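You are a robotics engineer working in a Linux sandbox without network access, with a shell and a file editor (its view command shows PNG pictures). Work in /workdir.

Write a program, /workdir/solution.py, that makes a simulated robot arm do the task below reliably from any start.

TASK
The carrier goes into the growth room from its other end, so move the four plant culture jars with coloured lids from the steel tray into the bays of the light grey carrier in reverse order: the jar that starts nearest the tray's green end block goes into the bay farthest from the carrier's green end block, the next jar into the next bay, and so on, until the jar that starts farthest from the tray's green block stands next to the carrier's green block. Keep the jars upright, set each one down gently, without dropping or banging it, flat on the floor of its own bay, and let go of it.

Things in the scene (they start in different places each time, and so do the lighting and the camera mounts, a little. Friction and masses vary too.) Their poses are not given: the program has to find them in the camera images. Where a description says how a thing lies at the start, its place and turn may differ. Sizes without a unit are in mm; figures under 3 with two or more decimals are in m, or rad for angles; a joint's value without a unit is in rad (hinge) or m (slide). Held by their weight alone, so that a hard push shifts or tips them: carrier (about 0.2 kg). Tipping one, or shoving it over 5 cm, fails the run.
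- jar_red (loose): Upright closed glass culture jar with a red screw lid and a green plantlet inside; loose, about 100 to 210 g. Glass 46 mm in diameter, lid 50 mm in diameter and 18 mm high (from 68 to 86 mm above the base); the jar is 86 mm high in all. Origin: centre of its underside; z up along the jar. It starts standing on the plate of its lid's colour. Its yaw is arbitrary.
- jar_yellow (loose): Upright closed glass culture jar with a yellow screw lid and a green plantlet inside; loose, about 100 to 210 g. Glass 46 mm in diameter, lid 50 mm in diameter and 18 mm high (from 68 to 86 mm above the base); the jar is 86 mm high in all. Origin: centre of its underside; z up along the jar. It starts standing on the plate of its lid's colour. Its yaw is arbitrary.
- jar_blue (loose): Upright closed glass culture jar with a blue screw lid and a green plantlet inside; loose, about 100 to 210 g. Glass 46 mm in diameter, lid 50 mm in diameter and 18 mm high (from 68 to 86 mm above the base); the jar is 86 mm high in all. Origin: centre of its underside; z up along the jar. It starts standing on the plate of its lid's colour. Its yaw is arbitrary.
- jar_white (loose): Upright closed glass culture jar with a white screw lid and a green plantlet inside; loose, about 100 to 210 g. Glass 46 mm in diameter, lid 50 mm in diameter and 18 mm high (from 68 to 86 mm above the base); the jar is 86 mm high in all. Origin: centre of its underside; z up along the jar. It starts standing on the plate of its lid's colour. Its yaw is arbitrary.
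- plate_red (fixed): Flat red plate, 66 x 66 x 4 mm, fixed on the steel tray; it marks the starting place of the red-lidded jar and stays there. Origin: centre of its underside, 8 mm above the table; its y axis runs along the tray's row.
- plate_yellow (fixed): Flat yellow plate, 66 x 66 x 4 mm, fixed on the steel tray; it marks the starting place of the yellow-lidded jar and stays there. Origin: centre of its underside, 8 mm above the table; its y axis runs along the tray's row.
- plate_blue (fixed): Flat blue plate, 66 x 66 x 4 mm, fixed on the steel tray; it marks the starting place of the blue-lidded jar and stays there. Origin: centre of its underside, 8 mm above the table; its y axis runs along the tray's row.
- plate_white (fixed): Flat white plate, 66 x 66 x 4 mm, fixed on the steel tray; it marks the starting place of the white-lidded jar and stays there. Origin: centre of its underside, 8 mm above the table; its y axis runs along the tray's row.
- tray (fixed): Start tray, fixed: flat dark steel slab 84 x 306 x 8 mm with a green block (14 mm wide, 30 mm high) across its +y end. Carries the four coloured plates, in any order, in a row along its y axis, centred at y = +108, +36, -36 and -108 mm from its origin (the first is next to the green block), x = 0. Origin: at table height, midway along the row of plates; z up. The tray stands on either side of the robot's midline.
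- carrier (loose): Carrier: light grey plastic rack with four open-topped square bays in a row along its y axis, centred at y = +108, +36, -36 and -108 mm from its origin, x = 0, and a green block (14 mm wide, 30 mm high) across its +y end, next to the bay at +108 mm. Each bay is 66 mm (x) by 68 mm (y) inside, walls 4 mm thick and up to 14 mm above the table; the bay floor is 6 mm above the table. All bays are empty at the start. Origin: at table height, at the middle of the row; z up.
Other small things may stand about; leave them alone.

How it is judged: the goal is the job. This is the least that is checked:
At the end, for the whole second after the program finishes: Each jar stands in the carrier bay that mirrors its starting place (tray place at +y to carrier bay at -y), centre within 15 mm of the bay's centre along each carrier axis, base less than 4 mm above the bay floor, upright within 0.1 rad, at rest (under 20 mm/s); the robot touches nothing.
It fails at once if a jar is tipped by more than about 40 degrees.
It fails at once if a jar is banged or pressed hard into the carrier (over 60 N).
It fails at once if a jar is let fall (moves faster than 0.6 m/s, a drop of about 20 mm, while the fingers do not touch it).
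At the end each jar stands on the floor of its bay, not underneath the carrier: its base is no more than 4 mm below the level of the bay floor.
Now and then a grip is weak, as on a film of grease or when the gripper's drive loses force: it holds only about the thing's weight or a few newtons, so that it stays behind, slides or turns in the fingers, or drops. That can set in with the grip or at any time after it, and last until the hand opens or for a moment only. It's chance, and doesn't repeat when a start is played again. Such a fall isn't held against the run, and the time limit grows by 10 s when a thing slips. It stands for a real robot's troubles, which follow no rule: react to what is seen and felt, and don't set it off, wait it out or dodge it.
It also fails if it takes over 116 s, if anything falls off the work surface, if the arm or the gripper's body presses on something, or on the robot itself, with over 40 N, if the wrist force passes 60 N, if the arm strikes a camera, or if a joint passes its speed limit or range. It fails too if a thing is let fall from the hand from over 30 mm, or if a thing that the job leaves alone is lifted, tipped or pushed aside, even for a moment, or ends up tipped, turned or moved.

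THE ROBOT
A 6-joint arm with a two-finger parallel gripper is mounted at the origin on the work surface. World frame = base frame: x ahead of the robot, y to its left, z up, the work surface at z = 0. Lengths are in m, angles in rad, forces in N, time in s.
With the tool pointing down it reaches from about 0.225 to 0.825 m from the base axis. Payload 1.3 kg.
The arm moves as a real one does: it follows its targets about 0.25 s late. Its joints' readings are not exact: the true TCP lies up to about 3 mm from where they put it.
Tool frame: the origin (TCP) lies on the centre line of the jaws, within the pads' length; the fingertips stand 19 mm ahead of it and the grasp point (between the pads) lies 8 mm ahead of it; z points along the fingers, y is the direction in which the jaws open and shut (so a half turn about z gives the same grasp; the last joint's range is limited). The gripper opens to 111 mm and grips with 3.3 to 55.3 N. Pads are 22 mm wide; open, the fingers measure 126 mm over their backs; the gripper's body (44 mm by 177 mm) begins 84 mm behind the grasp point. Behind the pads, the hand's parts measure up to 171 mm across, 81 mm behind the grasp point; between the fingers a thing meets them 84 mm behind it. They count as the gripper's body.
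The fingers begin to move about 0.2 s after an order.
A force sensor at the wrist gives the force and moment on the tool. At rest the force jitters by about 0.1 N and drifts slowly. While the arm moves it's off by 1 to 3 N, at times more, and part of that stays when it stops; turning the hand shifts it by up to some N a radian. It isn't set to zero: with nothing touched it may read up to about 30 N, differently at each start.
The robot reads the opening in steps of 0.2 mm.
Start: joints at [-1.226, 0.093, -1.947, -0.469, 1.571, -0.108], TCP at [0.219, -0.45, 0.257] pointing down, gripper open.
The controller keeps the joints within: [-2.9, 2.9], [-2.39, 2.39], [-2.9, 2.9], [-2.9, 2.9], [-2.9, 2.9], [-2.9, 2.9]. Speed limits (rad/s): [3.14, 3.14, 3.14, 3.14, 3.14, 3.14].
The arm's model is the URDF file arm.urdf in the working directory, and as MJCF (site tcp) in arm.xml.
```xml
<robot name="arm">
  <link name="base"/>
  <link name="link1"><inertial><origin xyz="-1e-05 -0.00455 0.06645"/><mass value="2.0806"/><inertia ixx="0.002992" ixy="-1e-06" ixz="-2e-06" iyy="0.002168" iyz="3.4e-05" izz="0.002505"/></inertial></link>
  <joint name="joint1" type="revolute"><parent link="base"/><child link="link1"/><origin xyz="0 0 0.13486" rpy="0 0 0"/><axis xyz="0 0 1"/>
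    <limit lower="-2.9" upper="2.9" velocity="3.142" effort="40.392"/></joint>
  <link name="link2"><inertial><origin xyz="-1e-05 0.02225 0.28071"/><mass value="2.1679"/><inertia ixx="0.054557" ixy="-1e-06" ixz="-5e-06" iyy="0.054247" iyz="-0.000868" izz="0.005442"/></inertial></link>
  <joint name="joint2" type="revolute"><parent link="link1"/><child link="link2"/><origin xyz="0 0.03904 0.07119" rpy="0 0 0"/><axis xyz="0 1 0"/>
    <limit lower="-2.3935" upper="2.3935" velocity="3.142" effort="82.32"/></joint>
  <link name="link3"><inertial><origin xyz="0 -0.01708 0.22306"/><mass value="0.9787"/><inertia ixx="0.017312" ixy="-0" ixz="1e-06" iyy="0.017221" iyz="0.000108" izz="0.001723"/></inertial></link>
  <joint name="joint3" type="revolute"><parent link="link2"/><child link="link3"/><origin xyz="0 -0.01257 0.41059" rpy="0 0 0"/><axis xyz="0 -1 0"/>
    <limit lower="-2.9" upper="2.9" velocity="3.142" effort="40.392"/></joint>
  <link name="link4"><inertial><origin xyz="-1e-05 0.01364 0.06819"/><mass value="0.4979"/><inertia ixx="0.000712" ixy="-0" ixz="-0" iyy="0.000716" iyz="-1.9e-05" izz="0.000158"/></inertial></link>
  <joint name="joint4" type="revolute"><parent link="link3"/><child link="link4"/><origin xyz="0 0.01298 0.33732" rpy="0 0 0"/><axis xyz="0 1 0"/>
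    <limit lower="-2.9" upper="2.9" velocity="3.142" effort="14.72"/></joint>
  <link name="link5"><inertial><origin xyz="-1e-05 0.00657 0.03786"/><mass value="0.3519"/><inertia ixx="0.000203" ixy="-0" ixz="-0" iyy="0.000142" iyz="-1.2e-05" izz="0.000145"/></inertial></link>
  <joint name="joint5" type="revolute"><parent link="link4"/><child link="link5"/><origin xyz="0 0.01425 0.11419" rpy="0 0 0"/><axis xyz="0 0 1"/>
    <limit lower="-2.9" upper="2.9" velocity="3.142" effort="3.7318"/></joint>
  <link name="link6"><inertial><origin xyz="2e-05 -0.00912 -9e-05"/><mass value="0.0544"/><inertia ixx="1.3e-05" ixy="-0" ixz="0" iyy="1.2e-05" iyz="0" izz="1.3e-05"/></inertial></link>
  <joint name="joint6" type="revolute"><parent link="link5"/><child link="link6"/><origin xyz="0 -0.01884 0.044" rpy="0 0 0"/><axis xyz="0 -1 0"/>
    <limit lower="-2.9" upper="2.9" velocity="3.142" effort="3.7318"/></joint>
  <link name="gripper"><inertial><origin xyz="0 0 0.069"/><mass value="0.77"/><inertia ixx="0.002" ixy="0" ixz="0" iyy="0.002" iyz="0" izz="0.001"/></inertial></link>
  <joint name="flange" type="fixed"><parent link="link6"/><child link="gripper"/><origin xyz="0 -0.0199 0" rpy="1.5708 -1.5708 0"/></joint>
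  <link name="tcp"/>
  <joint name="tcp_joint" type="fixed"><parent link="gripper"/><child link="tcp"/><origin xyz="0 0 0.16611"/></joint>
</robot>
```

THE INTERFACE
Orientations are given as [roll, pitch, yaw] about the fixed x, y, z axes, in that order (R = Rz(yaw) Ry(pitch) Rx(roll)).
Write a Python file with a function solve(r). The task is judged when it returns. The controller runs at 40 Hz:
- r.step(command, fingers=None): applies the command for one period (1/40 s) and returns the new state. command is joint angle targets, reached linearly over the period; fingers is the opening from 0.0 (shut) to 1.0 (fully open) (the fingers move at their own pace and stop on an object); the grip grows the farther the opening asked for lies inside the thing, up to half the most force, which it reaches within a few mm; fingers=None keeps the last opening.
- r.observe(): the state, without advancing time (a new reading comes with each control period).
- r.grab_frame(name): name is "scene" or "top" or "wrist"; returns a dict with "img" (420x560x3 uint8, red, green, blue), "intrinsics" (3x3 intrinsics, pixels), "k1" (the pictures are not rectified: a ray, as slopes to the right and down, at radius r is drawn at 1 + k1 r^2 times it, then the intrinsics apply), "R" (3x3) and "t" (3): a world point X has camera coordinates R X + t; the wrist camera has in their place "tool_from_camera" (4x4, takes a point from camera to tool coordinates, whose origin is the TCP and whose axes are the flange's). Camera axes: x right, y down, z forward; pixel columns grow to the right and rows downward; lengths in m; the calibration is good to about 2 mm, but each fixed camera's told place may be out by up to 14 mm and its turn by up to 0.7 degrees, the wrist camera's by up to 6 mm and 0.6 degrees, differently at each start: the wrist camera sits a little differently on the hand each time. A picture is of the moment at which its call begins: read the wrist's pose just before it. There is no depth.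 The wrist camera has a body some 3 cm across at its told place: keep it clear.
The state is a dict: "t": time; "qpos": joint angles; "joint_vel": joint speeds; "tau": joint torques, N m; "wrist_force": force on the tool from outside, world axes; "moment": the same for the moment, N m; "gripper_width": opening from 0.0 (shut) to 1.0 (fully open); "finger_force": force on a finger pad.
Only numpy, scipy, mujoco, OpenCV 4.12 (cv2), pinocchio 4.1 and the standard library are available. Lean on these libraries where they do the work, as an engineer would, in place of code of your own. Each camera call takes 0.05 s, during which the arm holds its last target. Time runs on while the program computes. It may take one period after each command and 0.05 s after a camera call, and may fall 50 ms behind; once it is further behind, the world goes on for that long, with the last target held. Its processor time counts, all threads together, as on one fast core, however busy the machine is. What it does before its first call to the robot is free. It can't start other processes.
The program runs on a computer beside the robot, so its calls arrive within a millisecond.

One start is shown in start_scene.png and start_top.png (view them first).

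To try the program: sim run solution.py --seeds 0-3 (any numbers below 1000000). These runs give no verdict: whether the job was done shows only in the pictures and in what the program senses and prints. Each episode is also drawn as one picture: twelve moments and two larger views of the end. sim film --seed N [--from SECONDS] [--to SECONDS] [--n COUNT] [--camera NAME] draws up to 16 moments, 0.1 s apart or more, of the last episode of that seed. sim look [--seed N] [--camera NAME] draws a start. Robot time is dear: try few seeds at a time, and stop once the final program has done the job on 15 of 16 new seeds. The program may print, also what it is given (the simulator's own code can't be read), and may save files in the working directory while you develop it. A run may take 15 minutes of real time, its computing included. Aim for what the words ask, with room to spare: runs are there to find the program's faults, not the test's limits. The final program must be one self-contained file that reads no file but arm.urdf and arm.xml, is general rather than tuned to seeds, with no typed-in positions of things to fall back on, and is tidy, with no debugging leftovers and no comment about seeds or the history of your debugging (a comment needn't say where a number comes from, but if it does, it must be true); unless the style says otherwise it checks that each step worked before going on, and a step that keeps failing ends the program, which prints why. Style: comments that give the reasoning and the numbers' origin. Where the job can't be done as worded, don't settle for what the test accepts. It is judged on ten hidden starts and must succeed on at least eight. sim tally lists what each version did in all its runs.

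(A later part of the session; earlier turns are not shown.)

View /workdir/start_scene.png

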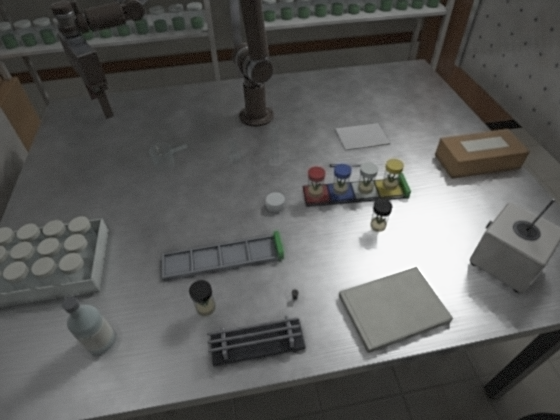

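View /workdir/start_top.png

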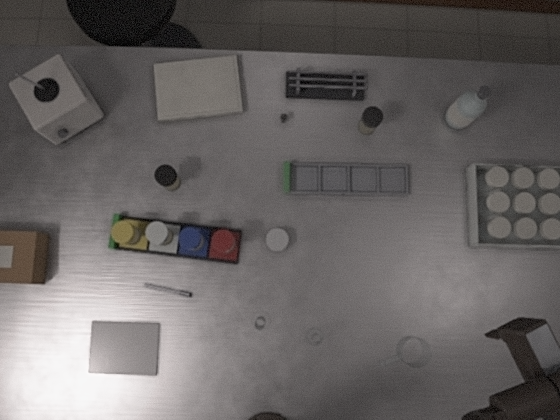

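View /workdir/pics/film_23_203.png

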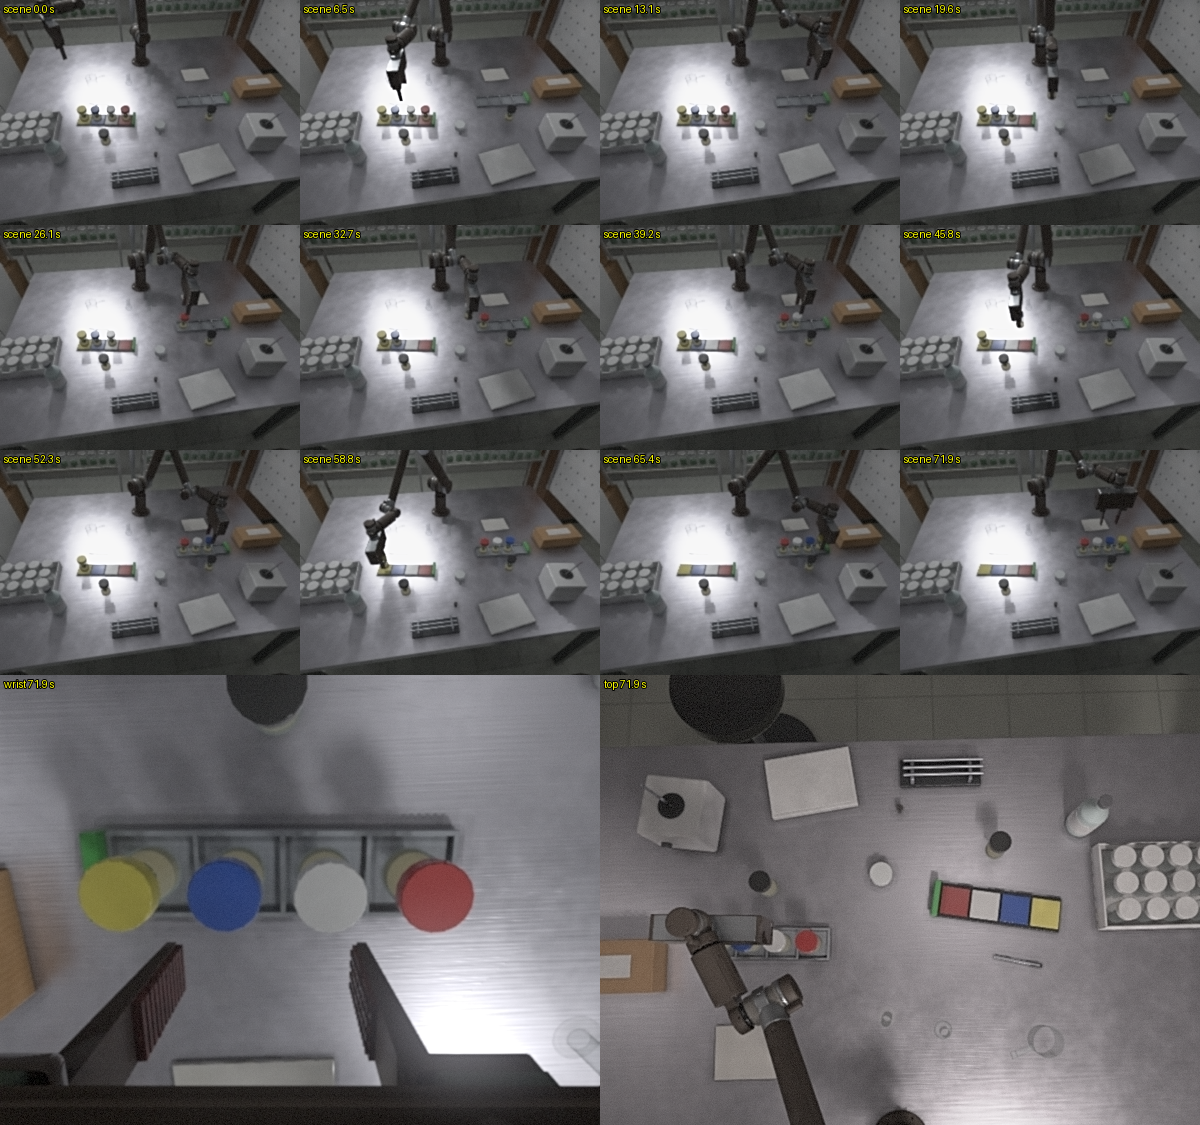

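```bash
cd /workdir; sim run solution.py --seeds 204-209 | grep -v drawn
```

```text
seed 204: ran (65.93 s, 0.33 s of it while the program computed)
  peaks (forces smoothed over 0.04 s; joint_speed as a share of its limit): {'wrist_N': 4.99, 'joint_speed': 0.61}
  printed:
    on the tray, from its green block: yellow, white, red, blue
    yellow jar stands in bay 4 from the green block, 2.4 mm off its middle
    white jar stands in bay 3 from the green block, 2.0 mm off its middle
    red jar stands in bay 2 from the green block, 1.8 mm off its middle
    blue jar stands in bay 1 from the green block, 1.6 mm off its middle
seed 205: ran (68.25 s, 0.33 s of it while the program computed)
  peaks (forces smoothed over 0.04 s; joint_speed as a share of its limit): {'wrist_N': 4.38, 'joint_speed': 0.61}
  printed:
    on the tray, from its green block: yellow, blue, red, white
    yellow jar stands in bay 4 from the green block, 1.4 mm off its middle
    blue jar stands in bay 3 from the green block, 2.1 mm off its middle
    red jar stands in bay 2 from the green block, 2.2 mm off its middle
    white jar stands in bay 1 from the green block, 3.3 mm off its middle
seed 206: ran (68.39 s, 0.34 s of it while the program computed)
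  peaks (forces smoothed over 0.04 s; joint_speed as a share of its limit): {'wrist_N': 3.17, 'joint_speed': 0.61}
  printed:
    on the tray, from its green block: yellow, blue, red, white
    yellow jar stands in bay 4 from the green block, 2.3 mm off its middle
    blue jar stands in bay 3 from the green block, 2.2 mm off its middle
    red jar stands in bay 2 from the green block, 1.6 mm off its middle
    white jar stands in bay 1 from the green block, 0.6 mm off its middle
seed 207: ran (66.28 s, 0.33 s of it while the program computed)
  peaks (forces smoothed over 0.04 s; joint_speed as a share of its limit): {'wrist_N': 3.15, 'joint_speed': 0.61}
  printed:
    on the tray, from its green block: yellow, blue, white, red
    yellow jar stands in bay 4 from the green block, 1.7 mm off its middle
    blue jar stands in bay 3 from the green block, 2.6 mm off its middle
    white jar stands in bay 2 from the green block, 2.5 mm off its middle
    red jar stands in bay 1 from the green block, 3.0 mm off its middle
seed 208: ran (68.54 s, 0.32 s of it while the program computed)
  peaks (forces smoothed over 0.04 s; joint_speed as a share of its limit): {'wrist_N': 3.49, 'joint_speed': 0.61}
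  printed:
    on the tray, from its green block: white, red, yellow, blue
    white jar stands in bay 4 from the green block, 1.0 mm off its middle
    red jar stands in bay 3 from the green block, 1.7 mm off its middle
    yellow jar stands in bay 2 from the green block, 2.4 mm off its middle
    blue jar stands in bay 1 from the green block, 3.1 mm off its middle
seed 209: ran (66.73 s, 0.3 s of it while the program computed)
  peaks (forces smoothed over 0.04 s; joint_speed as a share of its limit): {'wrist_N': 3.84, 'joint_speed': 0.61}
  printed:
    on the tray, from its green block: white, red, yellow, blue
    white jar stands in bay 4 from the green block, 1.3 mm off its middle
    red jar stands in bay 3 from the green block, 1.8 mm off its middle
    yellow jar stands in bay 2 from the green block, 2.1 mm off its middle
    blue jar stands in bay 1 from the green block, 3.2 mm off its middle
6 run
```

```bash
cd /workdir; sim run solution.py --seeds 210-215 | grep -v drawn; python3 -c "
import cv2,glob,numpy as np
I=[cv2.resize(cv2.imread(glob.glob(f'pics/film_*_{s}.png')[0])[675:],(900,338)) for s in range(200,216)]
for k in (0,1): cv2.imwrite(f'm{k}.png',np.vstack([np.hstack(I[8*k+j:8*k+j+2]) for j in range(0,8,2)]))"; sim tally solution.py | tail -30
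```

View /workdir/m0.png

View /workdir/m1.png

```text
seed 210: ran (68.63 s, 0.33 s of it while the program computed)
  peaks (forces smoothed over 0.04 s; joint_speed as a share of its limit): {'wrist_N': 3.1, 'joint_speed': 0.61}
  printed:
    on the tray, from its green block: blue, yellow, white, red
    blue jar stands in bay 4 from the green block, 1.8 mm off its middle
    yellow jar stands in bay 3 from the green block, 1.9 mm off its middle
    white jar stands in bay 2 from the green block, 1.9 mm off its middle
    red jar stands in bay 1 from the green block, 2.8 mm off its middle
seed 211: ran (67.13 s, 0.33 s of it while the program computed)
  peaks (forces smoothed over 0.04 s; joint_speed as a share of its limit): {'wrist_N': 3.55, 'joint_speed': 0.61}
  printed:
    on the tray, from its green block: red, yellow, white, blue
    red jar stands in bay 4 from the green block, 2.3 mm off its middle
    yellow jar stands in bay 3 from the green block, 1.9 mm off its middle
    white jar stands in bay 2 from the green block, 1.7 mm off its middle
    blue jar stands in bay 1 from the green block, 3.0 mm off its middle
seed 212: ran (67.48 s, 0.33 s of it while the program computed)
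  peaks (forces smoothed over 0.04 s; joint_speed as a share of its limit): {'wrist_N': 3.95, 'joint_speed': 0.6}
  printed:
    on the tray, from its green block: blue, red, yellow, white
    blue jar stands in bay 4 from the green block, 0.6 mm off its middle
    red jar stands in bay 3 from the green block, 0.3 mm off its middle
    yellow jar stands in bay 2 from the green block, 1.2 mm off its middle
    white jar stands in bay 1 from the green block, 0.4 mm off its middle
seed 213: ran (68.33 s, 0.33 s of it while the program computed)
  peaks (forces smoothed over 0.04 s; joint_speed as a share of its limit): {'wrist_N': 3.49, 'joint_speed': 0.61}
  printed:
    on the tray, from its green block: yellow, blue, red, white
    yellow jar stands in bay 4 from the green block, 3.0 mm off its middle
    blue jar stands in bay 3 from the green block, 1.1 mm off its middle
    red jar stands in bay 2 from the green block, 2.2 mm off its middle
    white jar stands in bay 1 from the green block, 2.9 mm off its middle
seed 214: ran (66.89 s, 0.32 s of it while the program computed)
  peaks (forces smoothed over 0.04 s; joint_speed as a share of its limit): {'wrist_N': 3.12, 'joint_speed': 0.61}
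  printed:
    on the tray, from its green block: blue, red, yellow, white
    blue jar stands in bay 4 from the green block, 2.7 mm off its middle
    red jar stands in bay 3 from the green block, 2.6 mm off its middle
    yellow jar stands in bay 2 from the green block, 1.9 mm off its middle
    white jar stands in bay 1 from the green block, 2.3 mm off its middle
seed 215: ran (69.06 s, 0.31 s of it while the program computed)
  peaks (forces smoothed over 0.04 s; joint_speed as a share of its limit): {'wrist_N': 4.02, 'joint_speed': 0.62}
  printed:
    on the tray, from its green block: blue, yellow, red, white
    blue jar stands in bay 4 from the green block, 2.4 mm off its middle
    yellow jar stands in bay 3 from the green block, 1.7 mm off its middle
    red jar stands in bay 2 from the green block, 2.1 mm off its middle
    white jar stands in bay 1 from the green block, 2.3 mm off its middle
6 run
version 1, probe.py: 1 runs, on seeds 1; peak wrist force 0 N, highest fall 0 mm, largest shift of a thing to be left alone 0 mm
version 2, probe.py: 2 runs, on seeds 2-3; peak wrist force 2 N, highest fall 0 mm, largest shift of a thing to be left alone 0 mm
version 3, dev.py: 2 runs, on seeds 0-1; peak wrist force 6 N, highest fall 0 mm, largest shift of a thing to be left alone 0 mm
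version 4, dev.py: 4 runs, on seeds 1-4; peak wrist force 9 N, highest fall 0 mm, largest shift of a thing to be left alone 0 mm
version 5, devinj.py: 1 runs, on seeds 6; peak wrist force 4 N, highest fall 2 mm, largest shift of a thing to be left alone 0 mm
version 6, devgap.py: 3 runs, on seeds 6-8; peak wrist force 6 N, highest fall 1 mm, largest shift of a thing to be left alone 0 mm
version 7, solution.py: 4 runs, on seeds 100-103; peak wrist force 4 N, highest fall 0 mm, largest shift of a thing to be left alone 0 mm
version 8, devinj.py: 2 runs, on seeds 5,100; peak wrist force 4 N, highest fall 0 mm, largest shift of a thing to be left alone 0 mm
version 9, solution.py as it stands: 16 runs, on seeds 200-215; peak wrist force 5 N, highest fall 0 mm, largest shift of a thing to be left alone 0 mm
```

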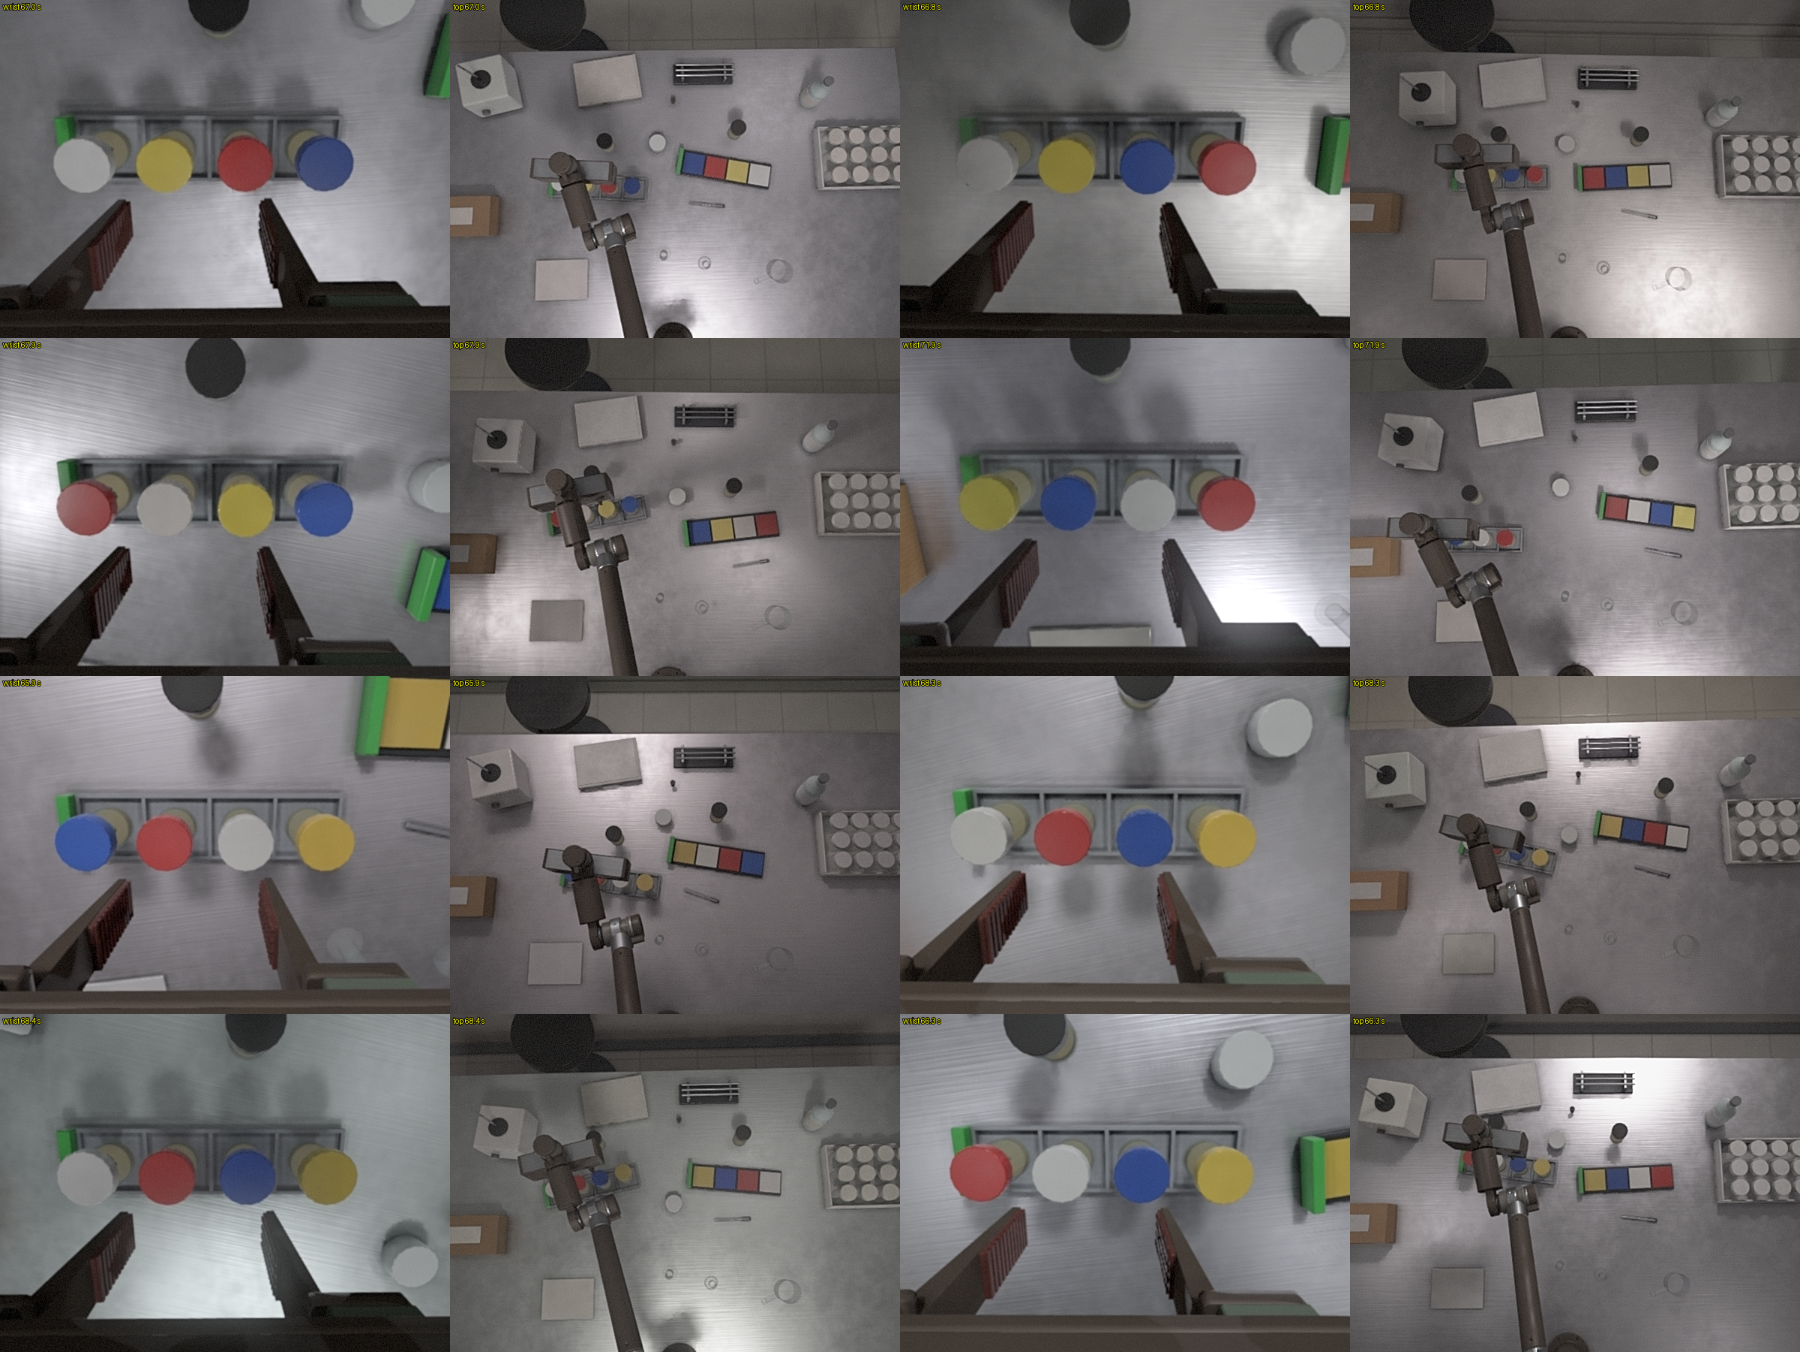

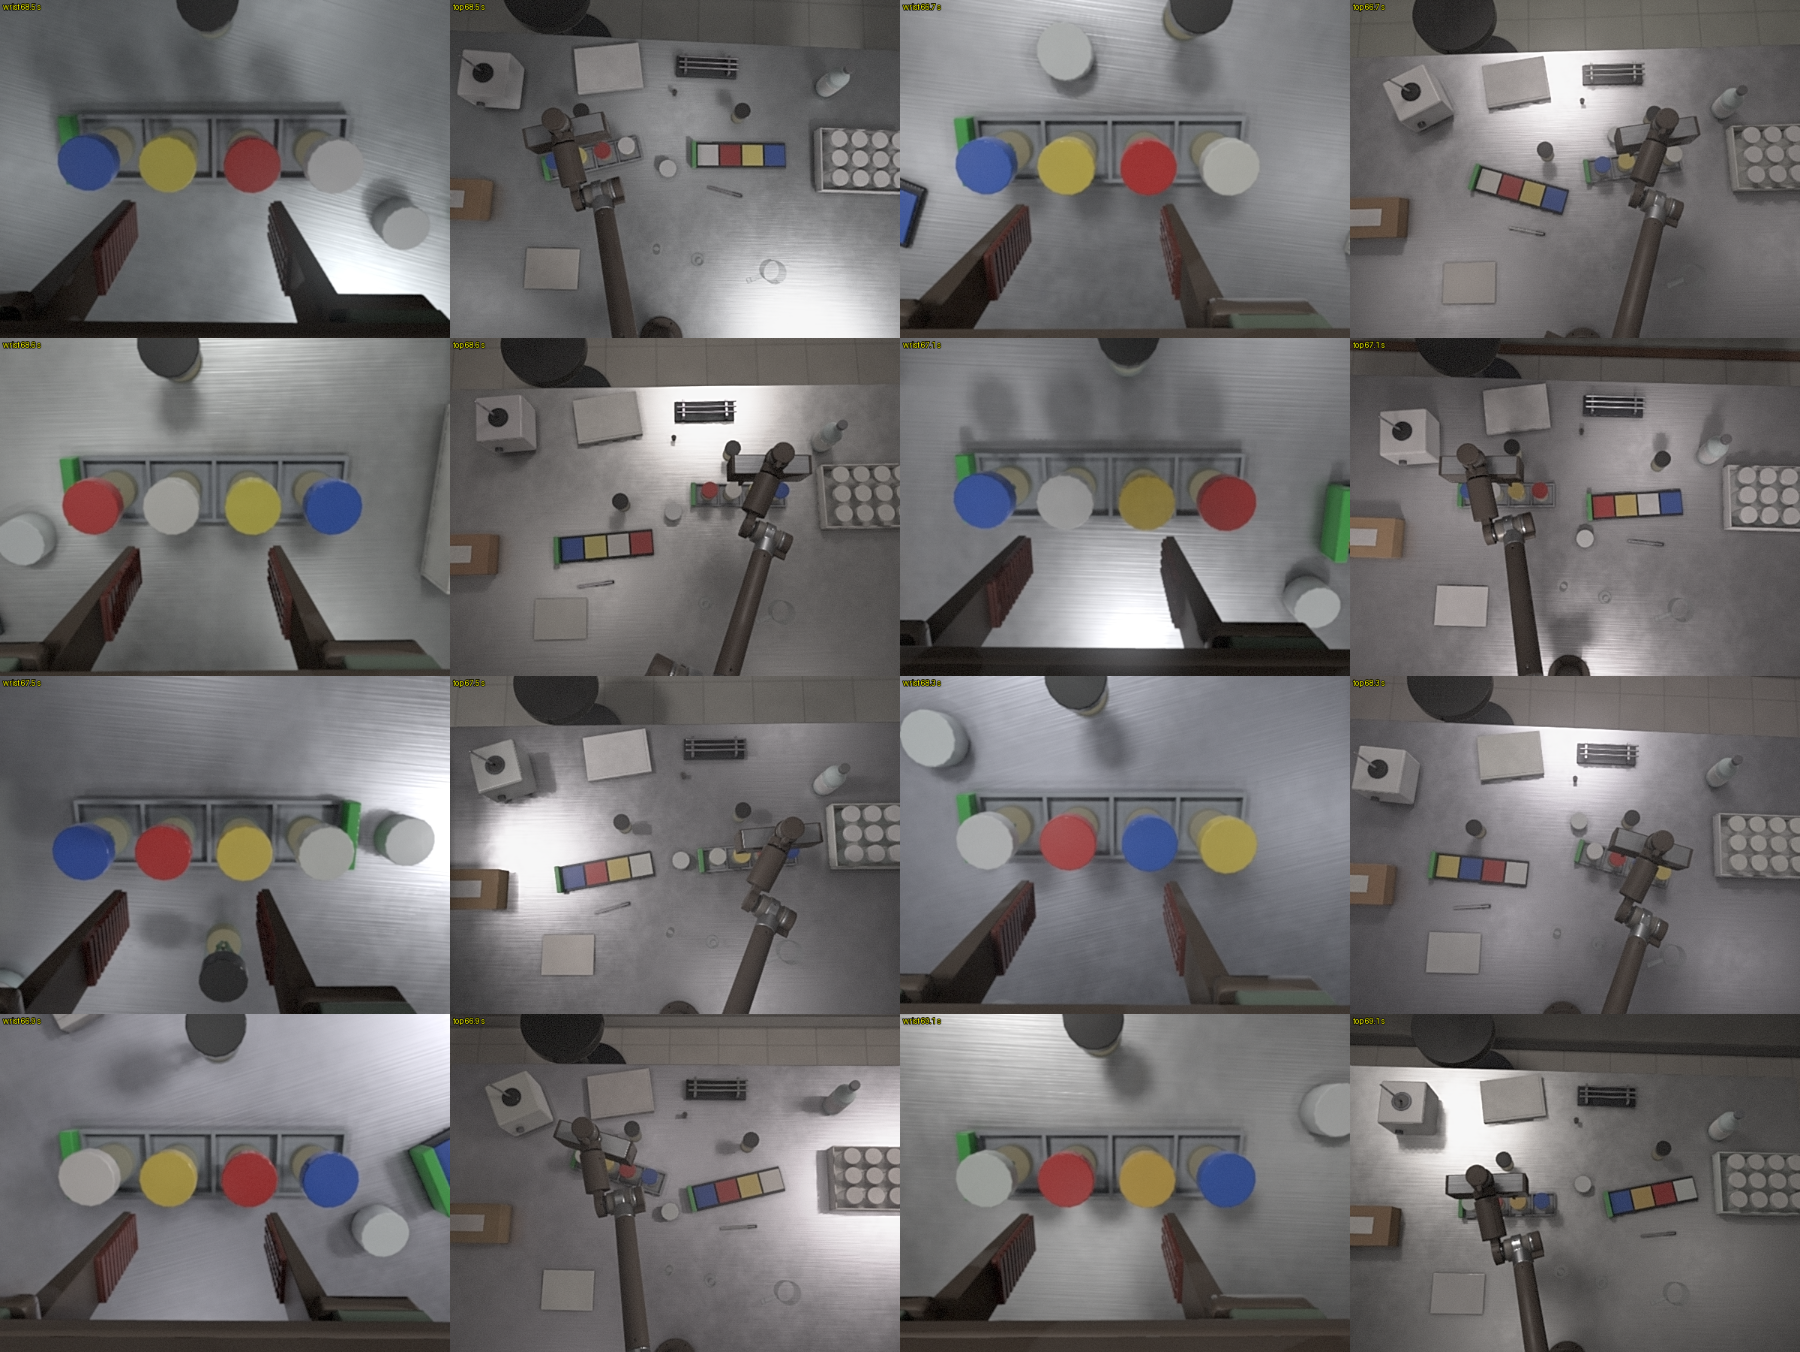

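```bash
cd /workdir; python3 -c "
import cv2,glob,numpy as np
for s in list(range(100,104))+list(range(200,216)):
  I=cv2.imread(glob.glob(f'pics/film_*_{s}.png')[0]); o=[]
  for P in (I[840:950,40:500],I[780:980,700:1080]):
    H=cv2.cvtColor(cv2.blur(P.astype(np.float32),(5,5)),cv2.COLOR_BGR2HSV); m=(H[...,0]>28)&(H[...,0]<80)&(H[...,1]>.38)
    o.append(np.percentile(H[...,0][m],[10,50,90]).round())
  print(s,*o)"
```

```text
100 [54. 55. 55.] [49. 49. 49.]
101 [49. 49. 49.] [42. 43. 43.]
102 [54. 55. 55.] [48. 48. 48.]
103 [51. 51. 51.] [44. 45. 45.]
200 [50. 50. 50.] [43. 46. 46.]
201 [51. 51. 52.] [46. 46. 46.]
202 [51. 51. 51.] [45. 45. 45.]
203 [55. 55. 55.] [49. 49. 50.]
204 [43. 45. 45.] [39. 39. 39.]
205 [45. 46. 46.] [40. 40. 40.]
206 [48. 49. 49.] [43. 44. 44.]
207 [49. 49. 49.] [43. 43. 44.]
208 [53. 53. 53.] [49. 49. 49.]
209 [50. 51. 51.] [45. 45. 45.]
210 [54. 55. 55.] [48. 48. 49.]
211 [46. 47. 47.] [40. 41. 42.]
212 [49. 49. 49.] [44. 44. 45.]
213 [50. 50. 50.] [44. 44. 45.]
214 [47. 48. 48.] [41. 42. 42.]
215 [42. 42. 43.] [38. 38. 39.]
```

```bash
cd /workdir; rm -rf t?.py m*.png dev*.py inj.py gap.py rec.py probe.py vis.py mot.py k.py pl.py ev.py data __pycache__; ls; grep -n "DEBUG\|seed\|open(" solution.py; sim tally solution.py | tail -1
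```

```text
arm.urdf
arm.xml
pics
solution.py
start_scene.png
start_top.png
version 9, solution.py as it stands: 16 runs, on seeds 200-215; peak wrist force 5 N, highest fall 0 mm, largest shift of a thing to be left alone 0 mm
```

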